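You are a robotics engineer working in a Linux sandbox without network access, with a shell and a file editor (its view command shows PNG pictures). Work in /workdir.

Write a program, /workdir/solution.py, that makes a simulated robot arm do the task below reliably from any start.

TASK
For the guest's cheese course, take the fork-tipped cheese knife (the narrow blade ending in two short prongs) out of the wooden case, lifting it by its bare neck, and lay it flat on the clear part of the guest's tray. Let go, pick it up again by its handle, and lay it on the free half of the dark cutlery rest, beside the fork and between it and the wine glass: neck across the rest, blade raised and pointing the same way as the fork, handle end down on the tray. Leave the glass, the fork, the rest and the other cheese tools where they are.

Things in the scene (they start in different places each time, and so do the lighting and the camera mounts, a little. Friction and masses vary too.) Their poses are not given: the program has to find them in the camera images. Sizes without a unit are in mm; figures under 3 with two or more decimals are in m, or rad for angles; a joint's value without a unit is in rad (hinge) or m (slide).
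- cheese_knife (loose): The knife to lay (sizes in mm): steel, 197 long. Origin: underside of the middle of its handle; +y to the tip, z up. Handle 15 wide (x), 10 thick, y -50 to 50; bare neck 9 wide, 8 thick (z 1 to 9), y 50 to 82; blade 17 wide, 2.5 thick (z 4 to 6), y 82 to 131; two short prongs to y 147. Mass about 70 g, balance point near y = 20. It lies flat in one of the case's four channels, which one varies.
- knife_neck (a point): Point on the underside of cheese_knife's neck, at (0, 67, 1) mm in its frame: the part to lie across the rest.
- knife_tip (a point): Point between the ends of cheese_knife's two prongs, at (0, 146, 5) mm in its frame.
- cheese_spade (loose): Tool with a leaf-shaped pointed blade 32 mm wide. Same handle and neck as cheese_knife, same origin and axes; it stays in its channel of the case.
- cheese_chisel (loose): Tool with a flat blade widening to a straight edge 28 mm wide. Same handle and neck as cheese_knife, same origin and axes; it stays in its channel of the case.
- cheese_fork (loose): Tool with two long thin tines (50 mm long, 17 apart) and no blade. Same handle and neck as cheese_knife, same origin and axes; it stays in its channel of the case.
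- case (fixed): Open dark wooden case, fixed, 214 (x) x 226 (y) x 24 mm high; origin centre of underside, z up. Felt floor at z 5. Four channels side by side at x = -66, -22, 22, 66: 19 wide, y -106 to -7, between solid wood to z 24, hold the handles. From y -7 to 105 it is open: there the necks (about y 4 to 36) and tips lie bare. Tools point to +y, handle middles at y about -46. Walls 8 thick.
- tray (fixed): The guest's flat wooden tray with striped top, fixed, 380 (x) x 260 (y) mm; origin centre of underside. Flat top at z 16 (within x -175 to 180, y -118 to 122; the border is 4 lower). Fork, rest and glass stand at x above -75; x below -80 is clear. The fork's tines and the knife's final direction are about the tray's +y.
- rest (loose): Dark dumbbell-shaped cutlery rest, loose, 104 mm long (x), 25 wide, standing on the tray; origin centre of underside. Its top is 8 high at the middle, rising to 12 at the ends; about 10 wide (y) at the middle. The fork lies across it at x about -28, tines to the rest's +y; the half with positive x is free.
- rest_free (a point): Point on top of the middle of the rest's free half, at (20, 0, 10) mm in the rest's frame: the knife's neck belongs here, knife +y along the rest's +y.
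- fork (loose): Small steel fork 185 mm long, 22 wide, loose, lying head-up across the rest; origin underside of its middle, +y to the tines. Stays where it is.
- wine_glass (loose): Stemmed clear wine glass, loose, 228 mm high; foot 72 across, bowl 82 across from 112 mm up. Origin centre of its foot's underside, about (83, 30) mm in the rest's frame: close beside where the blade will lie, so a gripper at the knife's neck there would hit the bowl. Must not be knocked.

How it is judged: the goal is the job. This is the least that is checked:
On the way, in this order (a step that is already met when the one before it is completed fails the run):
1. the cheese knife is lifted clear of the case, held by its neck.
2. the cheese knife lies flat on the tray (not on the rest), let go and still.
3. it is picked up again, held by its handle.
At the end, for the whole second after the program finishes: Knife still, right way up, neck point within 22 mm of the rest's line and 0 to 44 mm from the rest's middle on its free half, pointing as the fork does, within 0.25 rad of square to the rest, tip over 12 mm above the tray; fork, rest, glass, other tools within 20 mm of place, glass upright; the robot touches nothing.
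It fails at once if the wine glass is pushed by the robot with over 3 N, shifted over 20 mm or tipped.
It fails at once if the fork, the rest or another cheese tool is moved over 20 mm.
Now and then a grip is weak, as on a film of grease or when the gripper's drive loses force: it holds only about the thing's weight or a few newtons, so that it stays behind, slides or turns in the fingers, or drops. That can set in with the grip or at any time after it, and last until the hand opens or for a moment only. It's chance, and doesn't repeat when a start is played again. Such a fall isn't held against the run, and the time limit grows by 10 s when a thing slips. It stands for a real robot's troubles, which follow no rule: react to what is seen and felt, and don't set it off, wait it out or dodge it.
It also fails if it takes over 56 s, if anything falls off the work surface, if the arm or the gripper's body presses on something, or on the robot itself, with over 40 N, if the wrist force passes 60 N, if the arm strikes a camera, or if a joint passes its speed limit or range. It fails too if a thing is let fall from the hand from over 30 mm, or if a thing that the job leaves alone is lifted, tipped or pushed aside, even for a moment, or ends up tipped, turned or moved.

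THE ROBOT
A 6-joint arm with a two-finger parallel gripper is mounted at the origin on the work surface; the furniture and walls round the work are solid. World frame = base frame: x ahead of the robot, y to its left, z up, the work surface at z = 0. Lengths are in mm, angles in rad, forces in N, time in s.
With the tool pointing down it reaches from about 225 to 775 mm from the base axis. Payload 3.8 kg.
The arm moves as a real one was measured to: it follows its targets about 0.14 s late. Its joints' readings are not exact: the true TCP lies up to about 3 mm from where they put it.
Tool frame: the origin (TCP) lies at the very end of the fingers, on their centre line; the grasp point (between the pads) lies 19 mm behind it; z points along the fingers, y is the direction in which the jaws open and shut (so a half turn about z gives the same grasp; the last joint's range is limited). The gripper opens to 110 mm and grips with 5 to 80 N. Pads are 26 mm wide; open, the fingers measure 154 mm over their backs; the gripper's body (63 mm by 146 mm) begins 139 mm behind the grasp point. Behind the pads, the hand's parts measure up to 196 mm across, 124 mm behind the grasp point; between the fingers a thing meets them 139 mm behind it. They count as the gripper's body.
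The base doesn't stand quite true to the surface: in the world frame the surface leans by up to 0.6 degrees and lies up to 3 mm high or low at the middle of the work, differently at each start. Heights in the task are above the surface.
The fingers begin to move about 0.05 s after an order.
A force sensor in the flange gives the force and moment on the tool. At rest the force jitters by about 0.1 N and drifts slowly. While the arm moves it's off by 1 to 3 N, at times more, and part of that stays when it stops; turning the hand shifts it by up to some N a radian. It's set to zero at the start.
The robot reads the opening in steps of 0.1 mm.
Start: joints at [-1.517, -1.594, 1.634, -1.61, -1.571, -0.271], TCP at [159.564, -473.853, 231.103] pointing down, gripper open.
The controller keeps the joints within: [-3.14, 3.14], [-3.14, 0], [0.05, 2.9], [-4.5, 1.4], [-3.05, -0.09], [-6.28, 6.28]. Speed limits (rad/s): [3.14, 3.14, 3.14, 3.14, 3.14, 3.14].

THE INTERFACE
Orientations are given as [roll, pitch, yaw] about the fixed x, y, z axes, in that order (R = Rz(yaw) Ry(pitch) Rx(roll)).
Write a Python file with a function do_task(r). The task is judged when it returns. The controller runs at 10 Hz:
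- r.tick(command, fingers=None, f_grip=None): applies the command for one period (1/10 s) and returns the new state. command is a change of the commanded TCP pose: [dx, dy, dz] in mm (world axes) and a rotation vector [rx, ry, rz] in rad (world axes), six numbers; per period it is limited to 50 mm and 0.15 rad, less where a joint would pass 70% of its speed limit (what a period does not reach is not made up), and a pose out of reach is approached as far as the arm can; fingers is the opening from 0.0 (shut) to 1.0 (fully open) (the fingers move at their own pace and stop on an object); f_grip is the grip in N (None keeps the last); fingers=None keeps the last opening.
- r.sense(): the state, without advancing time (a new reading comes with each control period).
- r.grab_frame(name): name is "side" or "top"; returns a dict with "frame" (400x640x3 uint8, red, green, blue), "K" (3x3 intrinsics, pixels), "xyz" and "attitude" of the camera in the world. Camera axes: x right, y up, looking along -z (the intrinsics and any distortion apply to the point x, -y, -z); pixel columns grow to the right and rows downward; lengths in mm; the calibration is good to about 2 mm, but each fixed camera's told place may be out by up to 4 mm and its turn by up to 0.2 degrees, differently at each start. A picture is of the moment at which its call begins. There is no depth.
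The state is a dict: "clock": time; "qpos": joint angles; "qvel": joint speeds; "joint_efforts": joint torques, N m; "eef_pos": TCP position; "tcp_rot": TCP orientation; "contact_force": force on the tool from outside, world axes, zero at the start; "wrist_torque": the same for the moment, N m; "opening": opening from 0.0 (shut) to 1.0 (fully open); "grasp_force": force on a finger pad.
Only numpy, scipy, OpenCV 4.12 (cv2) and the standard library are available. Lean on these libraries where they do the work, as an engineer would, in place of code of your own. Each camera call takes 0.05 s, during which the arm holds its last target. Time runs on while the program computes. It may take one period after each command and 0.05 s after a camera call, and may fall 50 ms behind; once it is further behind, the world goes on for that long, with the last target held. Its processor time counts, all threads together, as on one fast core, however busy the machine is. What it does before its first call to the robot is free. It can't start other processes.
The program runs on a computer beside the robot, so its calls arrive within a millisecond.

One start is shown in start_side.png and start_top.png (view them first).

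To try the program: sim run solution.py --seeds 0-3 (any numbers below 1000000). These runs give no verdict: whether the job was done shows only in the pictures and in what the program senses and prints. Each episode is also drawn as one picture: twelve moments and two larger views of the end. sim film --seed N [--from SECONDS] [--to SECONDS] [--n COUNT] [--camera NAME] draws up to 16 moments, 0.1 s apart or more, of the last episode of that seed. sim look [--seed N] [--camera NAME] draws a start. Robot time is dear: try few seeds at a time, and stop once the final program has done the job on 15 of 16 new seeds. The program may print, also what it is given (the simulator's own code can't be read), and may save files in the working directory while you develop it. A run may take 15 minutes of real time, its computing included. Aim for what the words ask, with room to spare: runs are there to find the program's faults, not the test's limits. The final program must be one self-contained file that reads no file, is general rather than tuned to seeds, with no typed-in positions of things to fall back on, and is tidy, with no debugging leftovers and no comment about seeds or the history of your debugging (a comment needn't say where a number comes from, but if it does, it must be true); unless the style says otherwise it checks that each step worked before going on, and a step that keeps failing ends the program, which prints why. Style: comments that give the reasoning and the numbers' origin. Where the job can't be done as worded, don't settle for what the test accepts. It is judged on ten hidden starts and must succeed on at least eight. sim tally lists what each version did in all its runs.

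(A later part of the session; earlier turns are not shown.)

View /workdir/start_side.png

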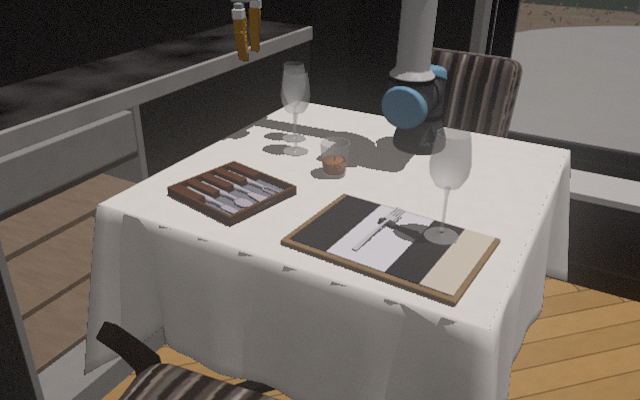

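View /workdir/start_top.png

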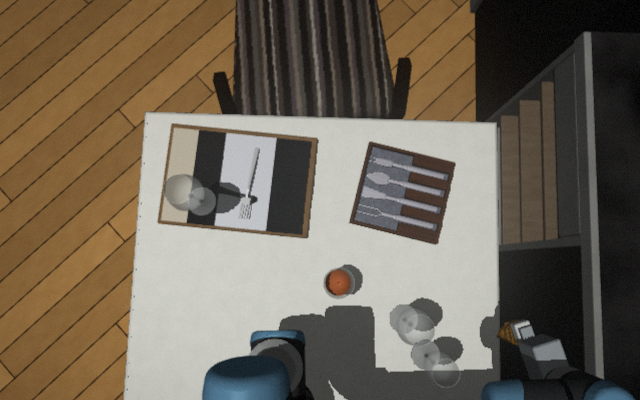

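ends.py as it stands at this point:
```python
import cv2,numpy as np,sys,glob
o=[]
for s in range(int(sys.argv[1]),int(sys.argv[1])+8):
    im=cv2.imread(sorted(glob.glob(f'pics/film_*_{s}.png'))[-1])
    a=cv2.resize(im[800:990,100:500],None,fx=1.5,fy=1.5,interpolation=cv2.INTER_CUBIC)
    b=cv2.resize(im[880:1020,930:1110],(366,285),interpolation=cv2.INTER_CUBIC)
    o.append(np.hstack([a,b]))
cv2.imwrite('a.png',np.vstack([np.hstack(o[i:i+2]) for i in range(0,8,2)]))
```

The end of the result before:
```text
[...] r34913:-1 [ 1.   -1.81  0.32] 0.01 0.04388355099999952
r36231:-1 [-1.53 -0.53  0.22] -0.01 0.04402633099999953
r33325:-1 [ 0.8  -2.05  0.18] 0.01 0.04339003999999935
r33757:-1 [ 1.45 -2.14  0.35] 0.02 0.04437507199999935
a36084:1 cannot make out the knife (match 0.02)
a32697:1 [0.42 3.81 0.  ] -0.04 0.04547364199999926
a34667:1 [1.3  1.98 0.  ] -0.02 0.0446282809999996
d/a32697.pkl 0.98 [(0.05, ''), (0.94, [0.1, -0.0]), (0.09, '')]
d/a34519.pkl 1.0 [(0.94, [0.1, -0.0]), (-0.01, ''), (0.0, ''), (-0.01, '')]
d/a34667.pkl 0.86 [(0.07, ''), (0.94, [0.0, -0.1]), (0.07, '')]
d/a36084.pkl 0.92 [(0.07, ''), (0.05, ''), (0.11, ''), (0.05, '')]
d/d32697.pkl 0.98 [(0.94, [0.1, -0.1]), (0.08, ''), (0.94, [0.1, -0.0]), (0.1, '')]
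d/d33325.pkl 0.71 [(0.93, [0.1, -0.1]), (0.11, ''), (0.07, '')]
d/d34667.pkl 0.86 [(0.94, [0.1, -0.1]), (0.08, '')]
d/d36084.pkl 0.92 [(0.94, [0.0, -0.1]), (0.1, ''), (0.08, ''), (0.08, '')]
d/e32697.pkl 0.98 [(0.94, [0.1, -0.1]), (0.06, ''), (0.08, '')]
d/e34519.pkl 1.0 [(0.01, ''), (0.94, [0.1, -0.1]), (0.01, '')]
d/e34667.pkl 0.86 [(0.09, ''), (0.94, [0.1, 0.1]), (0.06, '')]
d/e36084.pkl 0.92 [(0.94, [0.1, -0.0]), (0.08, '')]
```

```bash
cd /workdir; sim run solution.py --seeds 200-207 | grep -v drawn; sim tally | tail -1; python3 ends.py 200
```

View /workdir/a.png

```text
seed 200: ran (26.87 s, 0.53 s of it while the program computed)
  peaks (forces smoothed over 0.04 s; joint_speed as a share of its limit): {'wrist_N': 11.19, 'joint_speed': 0.4}
  printed:
    the neck is seen -1 mm across and -2 mm along from its place on the rest, turned by 0.02 rad
    done
seed 201: ran (27.46 s, 0.51 s of it while the program computed)
  peaks (forces smoothed over 0.04 s; joint_speed as a share of its limit): {'wrist_N': 17.54, 'joint_speed': 0.36}
  printed:
    the neck is seen -1 mm across and -2 mm along from its place on the rest, turned by 0.03 rad
    done
seed 202: ran (27.57 s, 0.53 s of it while the program computed)
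  peaks (forces smoothed over 0.04 s; joint_speed as a share of its limit): {'wrist_N': 17.35, 'joint_speed': 0.35}
  printed:
    the neck is seen -1 mm across and -1 mm along from its place on the rest, turned by -0.00 rad
    done
seed 203: ran (27.67 s, 0.52 s of it while the program computed)
  peaks (forces smoothed over 0.04 s; joint_speed as a share of its limit): {'wrist_N': 20.16, 'joint_speed': 0.44}
  printed:
    the neck is seen -2 mm across and -4 mm along from its place on the rest, turned by -0.00 rad
    done
seed 204: ran (29.35 s, 0.5 s of it while the program computed)
  peaks (forces smoothed over 0.04 s; joint_speed as a share of its limit): {'wrist_N': 13.76, 'joint_speed': 0.4}
  printed:
    the grip is weak: taking it afresh
    the grip is weak: taking it afresh
    the neck is seen -1 mm across and -3 mm along from its place on the rest, turned by 0.00 rad
    done
seed 205: ran (27.57 s, 0.52 s of it while the program computed)
  peaks (forces smoothed over 0.04 s; joint_speed as a share of its limit): {'wrist_N': 16.17, 'joint_speed': 0.42}
  printed:
    the neck is seen -2 mm across and -1 mm along from its place on the rest, turned by -0.00 rad
    done
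seed 206: ran (27.78 s, 0.53 s of it while the program computed)
  peaks (forces smoothed over 0.04 s; joint_speed as a share of its limit): {'wrist_N': 14.32, 'joint_speed': 0.37}
  printed:
    the neck is seen -1 mm across and -0 mm along from its place on the rest, turned by -0.00 rad
    done
seed 207: ran (26.77 s, 0.52 s of it while the program computed)
  peaks (forces smoothed over 0.04 s; joint_speed as a share of its limit): {'wrist_N': 17.38, 'joint_speed': 0.37}
  printed:
    the neck is seen -2 mm across and -3 mm along from its place on the rest, turned by 0.01 rad
    done
8 run
version 10, solution.py as it stands: 8 runs, on seeds 200-207; peak wrist force 20 N, highest fall 0 mm, largest shift of a thing to be left alone 0 mm
```

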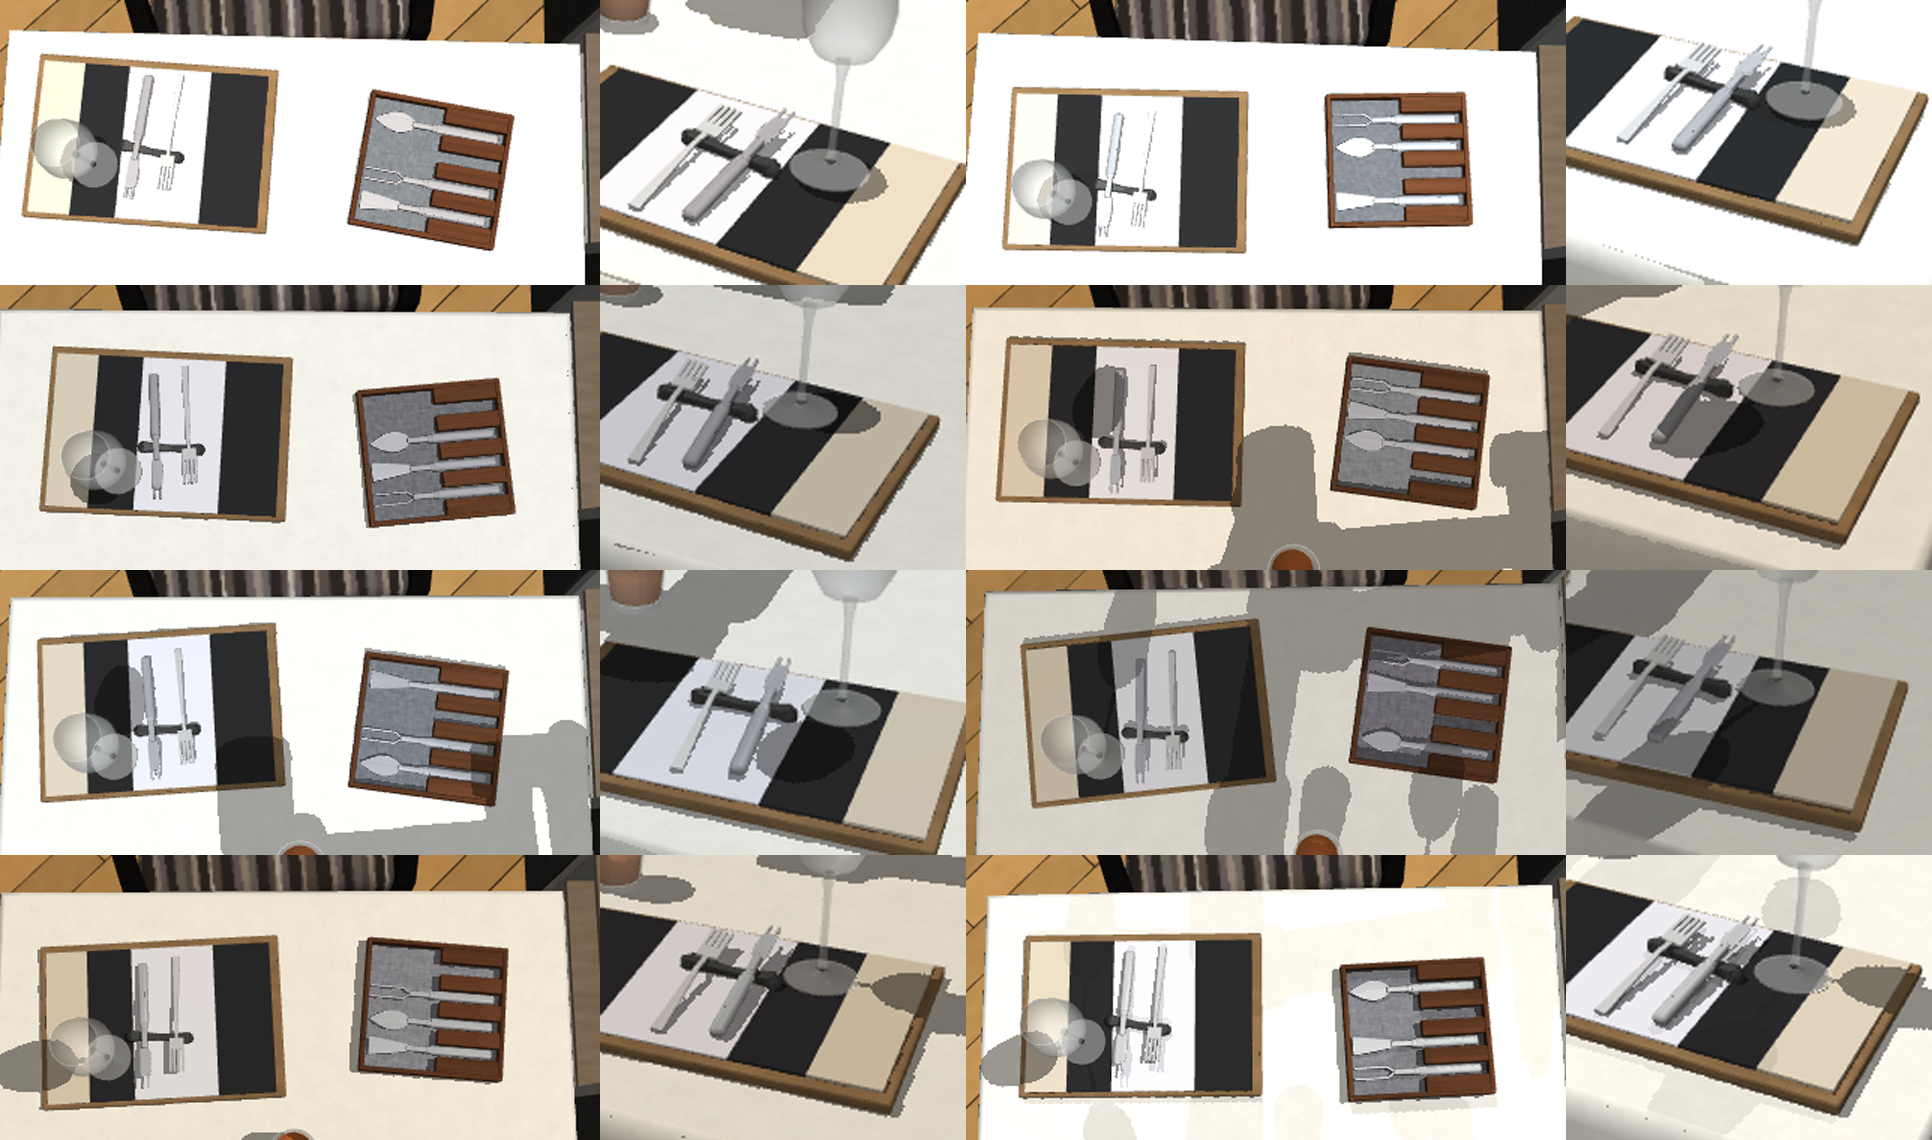

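```bash
cd /workdir; sim run solution.py --seeds 208-215 | grep -v drawn; sim tally | tail -1; python3 ends.py 208
```

View /workdir/a.png

```text
seed 208: ran (27.47 s, 0.53 s of it while the program computed)
  peaks (forces smoothed over 0.04 s; joint_speed as a share of its limit): {'wrist_N': 16.93, 'joint_speed': 0.36}
  printed:
    the neck is seen -2 mm across and -1 mm along from its place on the rest, turned by 0.02 rad
    done
seed 209: ran (27.41 s, 0.56 s of it while the program computed)
  peaks (forces smoothed over 0.04 s; joint_speed as a share of its limit): {'wrist_N': 20.21, 'joint_speed': 0.48}
  printed:
    the neck is seen -0 mm across and -2 mm along from its place on the rest, turned by 0.02 rad
    done
seed 210: ran (27.95 s, 0.5 s of it while the program computed)
  peaks (forces smoothed over 0.04 s; joint_speed as a share of its limit): {'wrist_N': 16.0, 'joint_speed': 0.35}
  printed:
    the grip is weak: taking it afresh
    the neck is seen -1 mm across and -2 mm along from its place on the rest, turned by 0.03 rad
    done
seed 211: ran (48.27 s, 0.52 s of it while the program computed)
  peaks (forces smoothed over 0.04 s; joint_speed as a share of its limit): {'wrist_N': 18.04, 'joint_speed': 0.34}
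  printed:
    the neck is seen 10 mm across and -1 mm along from its place on the rest, turned by -0.11 rad
    the neck is seen 11 mm across and -2 mm along from its place on the rest, turned by -0.10 rad
    the neck is seen 6 mm across and -2 mm along from its place on the rest, turned by -0.04 rad
    done
seed 212: ran (27.1 s, 0.55 s of it while the program computed)
  peaks (forces smoothed over 0.04 s; joint_speed as a share of its limit): {'wrist_N': 15.77, 'joint_speed': 0.34}
  printed:
    the neck is seen -0 mm across and 0 mm along from its place on the rest, turned by -0.01 rad
    done
seed 213: ran (27.37 s, 0.52 s of it while the program computed)
  peaks (forces smoothed over 0.04 s; joint_speed as a share of its limit): {'wrist_N': 16.5, 'joint_speed': 0.39}
  printed:
    the neck is seen -0 mm across and -3 mm along from its place on the rest, turned by 0.02 rad
    done
seed 214: ran (26.28 s, 0.53 s of it while the program computed)
  peaks (forces smoothed over 0.04 s; joint_speed as a share of its limit): {'wrist_N': 19.64, 'joint_speed': 0.35}
  printed:
    the neck is seen 0 mm across and -3 mm along from its place on the rest, turned by 0.02 rad
    done
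seed 215: ran (26.87 s, 0.53 s of it while the program computed)
  peaks (forces smoothed over 0.04 s; joint_speed as a share of its limit): {'wrist_N': 15.44, 'joint_speed': 0.35}
  printed:
    the neck is seen -0 mm across and -2 mm along from its place on the rest, turned by 0.01 rad
    done
8 run
version 10, solution.py as it stands: 16 runs, on seeds 200-215; peak wrist force 20 N, highest fall 0 mm, largest shift of a thing to be left alone 3 mm
```

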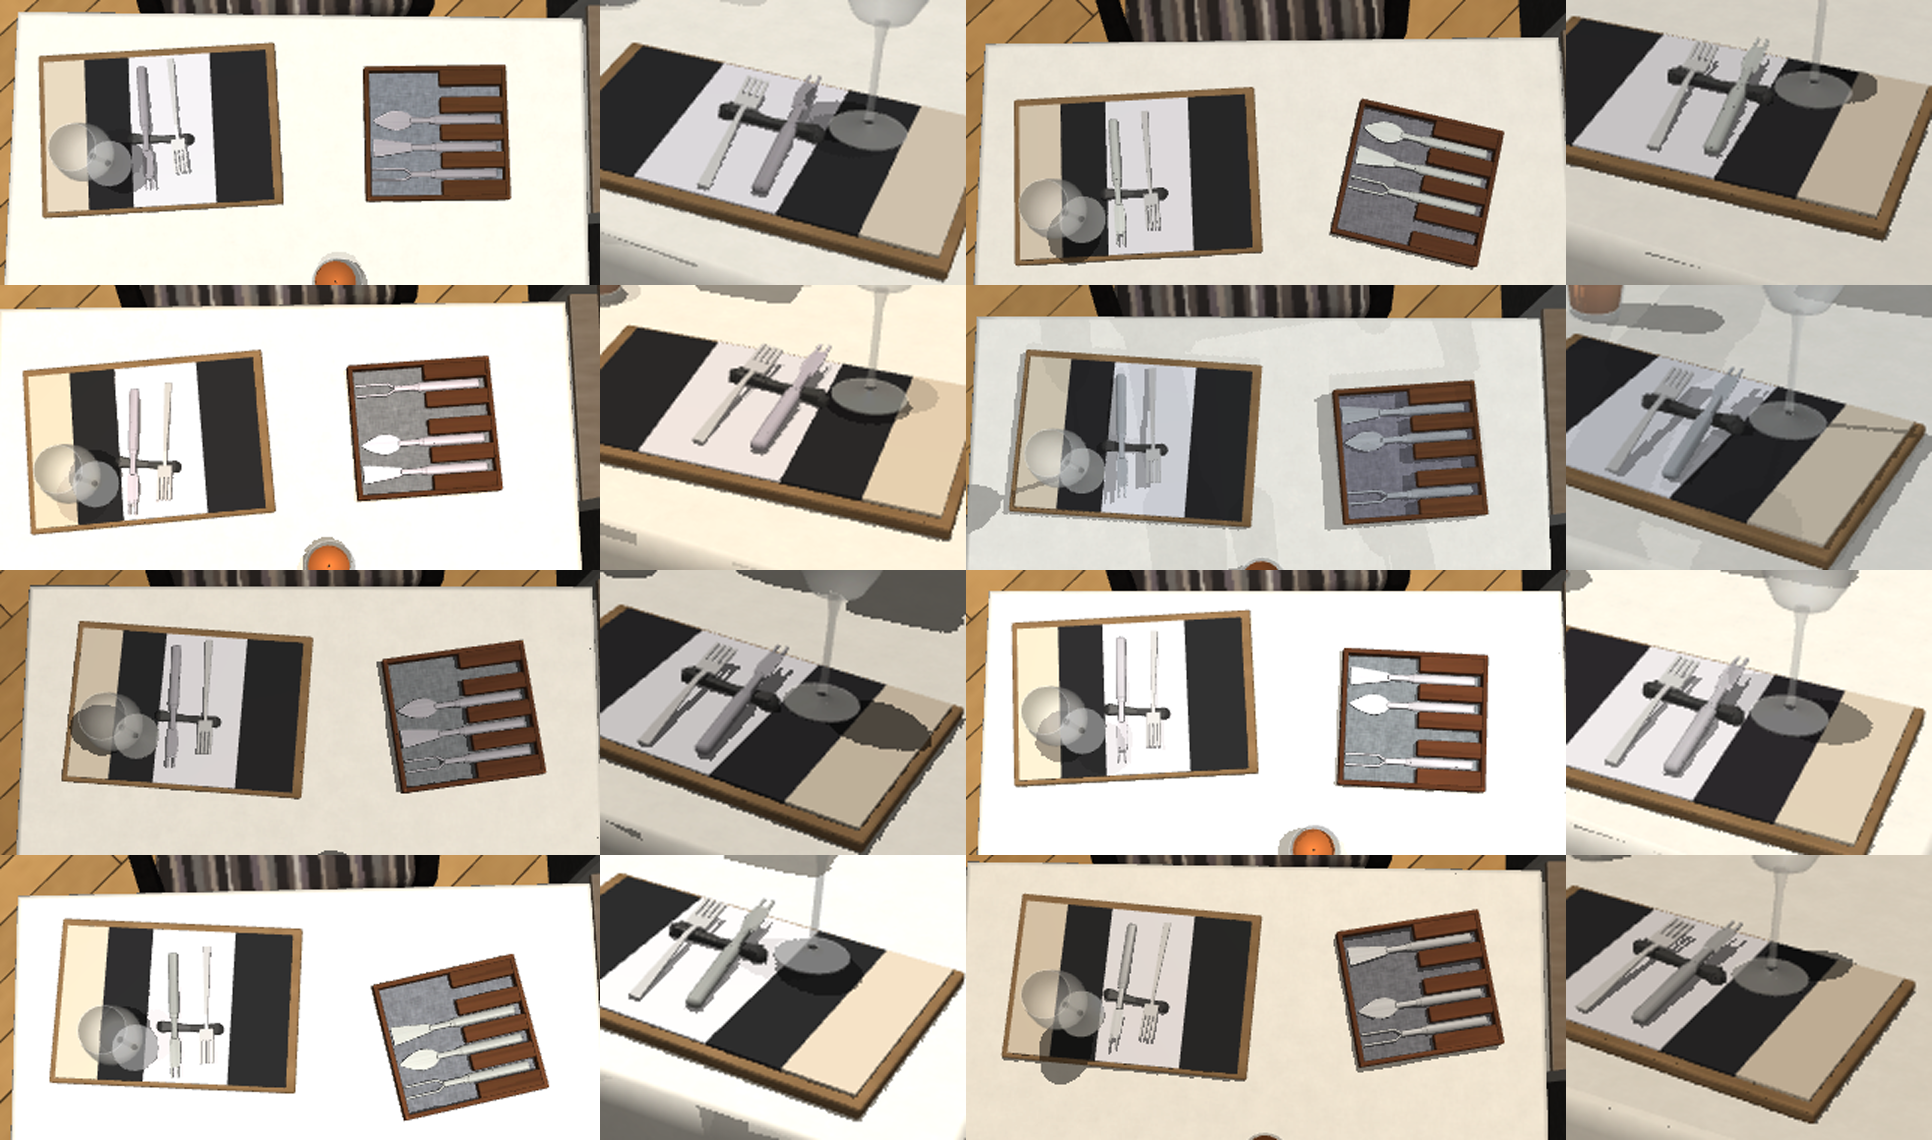

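```bash
cd /workdir; sim film --seed 211 --from 26.5 --to 48 --n 3 --camera top; python3 - <<'E'
import cv2,glob,os
f=max(glob.glob('pics/part_*_211.png'),key=os.path.getmtime);im=cv2.imread(f);print(f,im.shape)
cv2.imwrite('a.png',cv2.resize(im,None,fx=1900/im.shape[1],fy=1900/im.shape[1],interpolation=cv2.INTER_CUBIC))
E
sim tally; grep -n -i -E "seed|open\(|pickle" solution.py
```

View /workdir/a.png

```text
picture: /workdir/pics/part_3_211.png
pics/part_3_211.png (900, 1200, 3)
version 1, probe.py: 8 runs, on seeds 0-7; peak wrist force 0 N, highest fall 0 mm, largest shift of a thing to be left alone 0 mm
version 2, exp1.py: 1 runs, on seeds 0; peak wrist force 15 N, highest fall 0 mm, largest shift of a thing to be left alone 0 mm
version 3, dev.py: 4 runs, on seeds 0-3; peak wrist force 21 N, highest fall 0 mm, largest shift of a thing to be left alone 0 mm
version 4, dev.py: 4 runs, on seeds 4-7; peak wrist force 18 N, highest fall 534 mm, largest shift of a thing to be left alone 0 mm
version 5, dev.py: 4 runs, on seeds 0-3; peak wrist force 18 N, highest fall 24 mm, largest shift of a thing to be left alone 0 mm
version 6, dev.py: 4 runs, on seeds 1-4; peak wrist force 18 N, highest fall 16 mm, largest shift of a thing to be left alone 1 mm
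version 7, dev.py: 4 runs, on seeds 2,4-5,7; peak wrist force 19 N, highest fall 15 mm, largest shift of a thing to be left alone 9 mm
version 8, dev.py: 4 runs, on seeds 4-7; peak wrist force 21 N, highest fall 8 mm, largest shift of a thing to be left alone 0 mm
version 9, solution.py: 8 runs, on seeds 100-107; peak wrist force 23 N, highest fall 0 mm, largest shift of a thing to be left alone 0 mm
version 10, solution.py as it stands: 16 runs, on seeds 200-215; peak wrist force 20 N, highest fall 0 mm, largest shift of a thing to be left alone 3 mm
```

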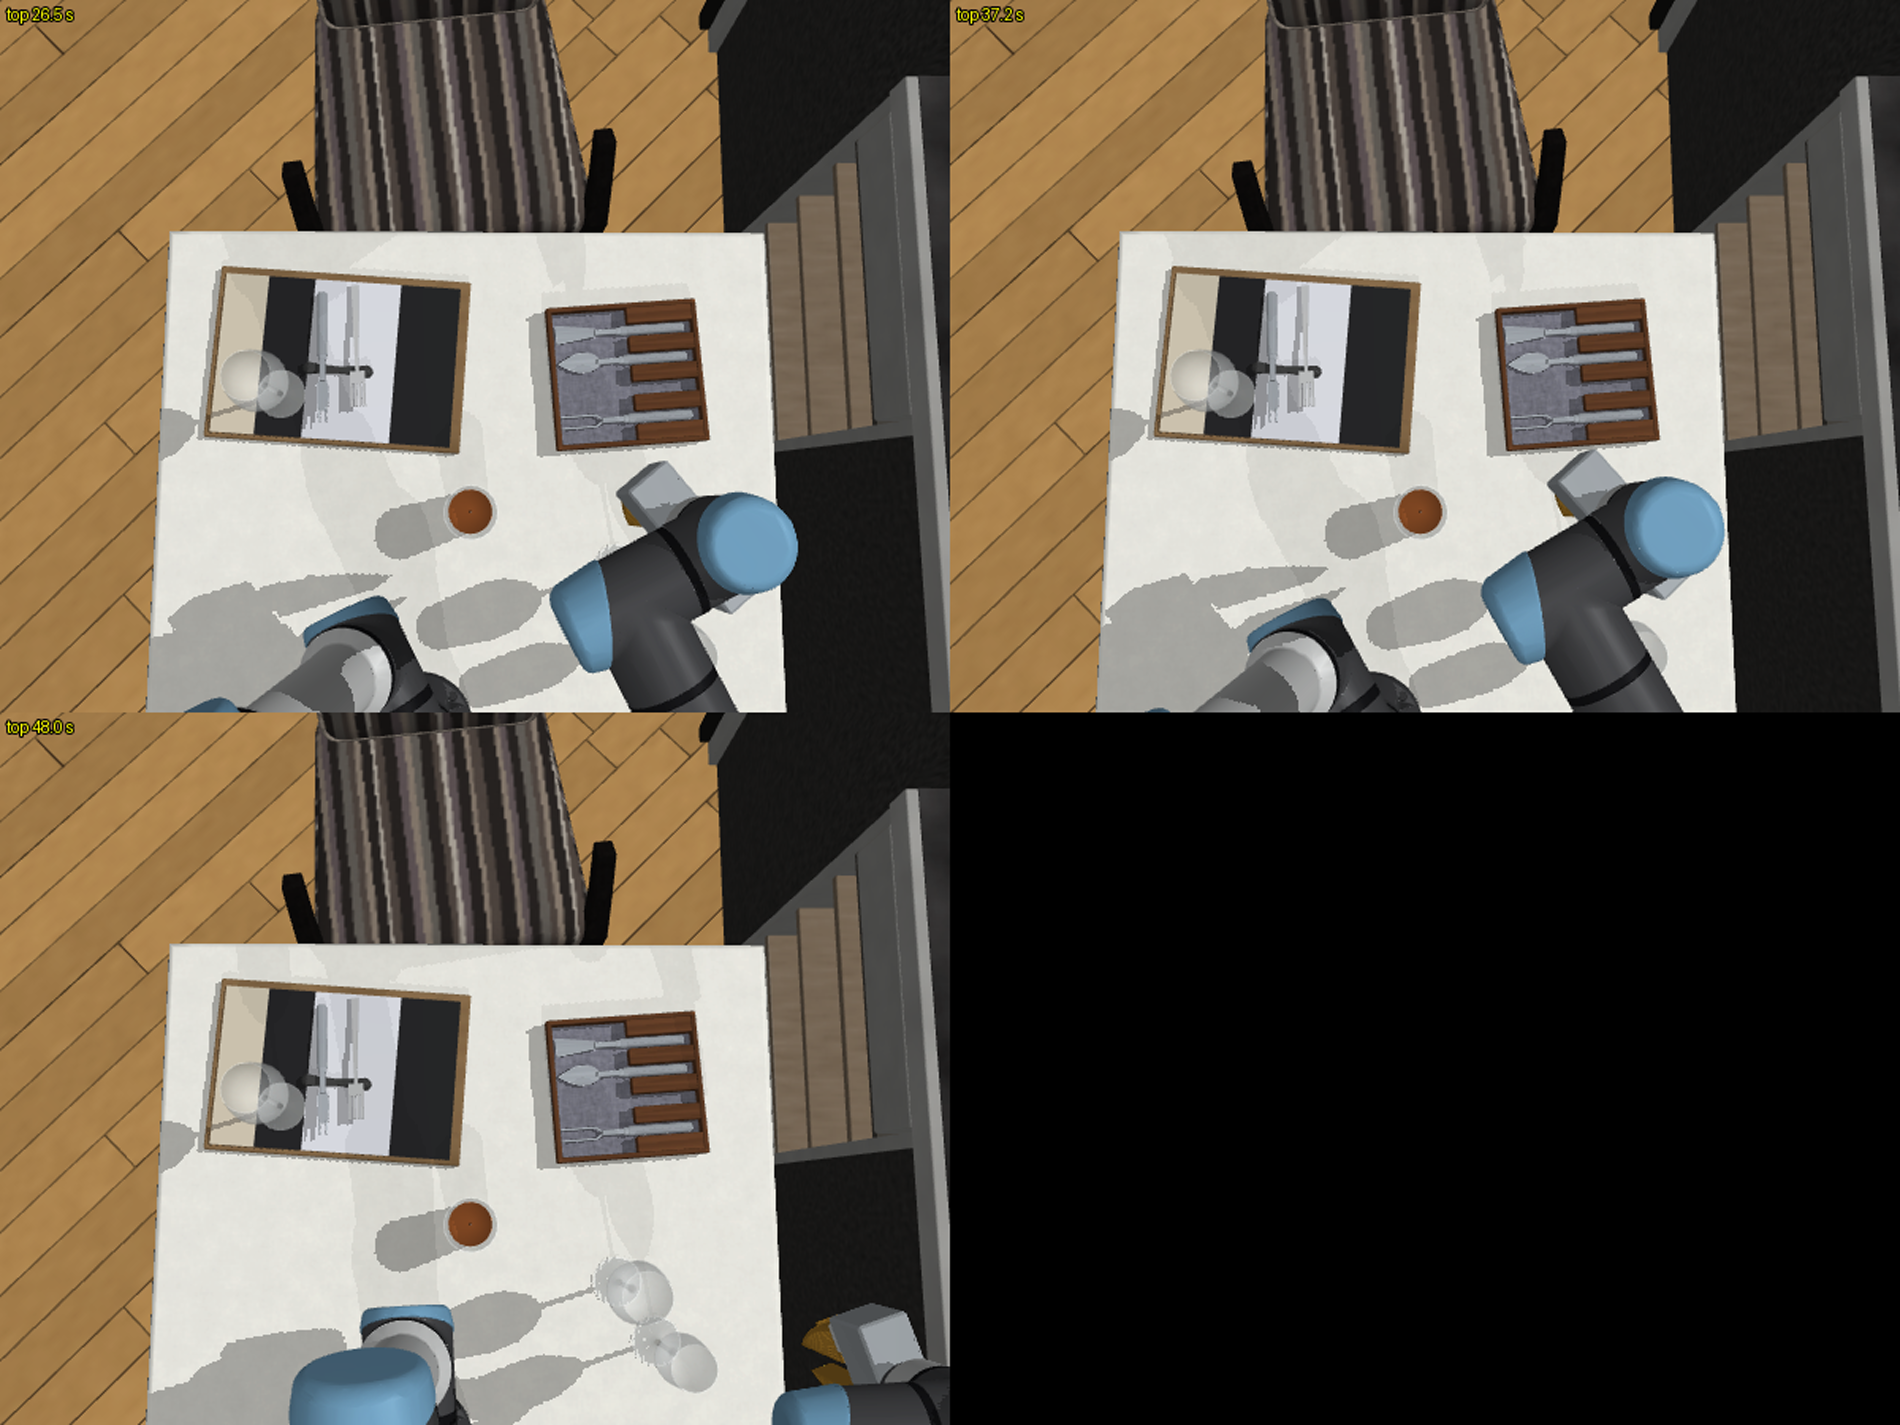

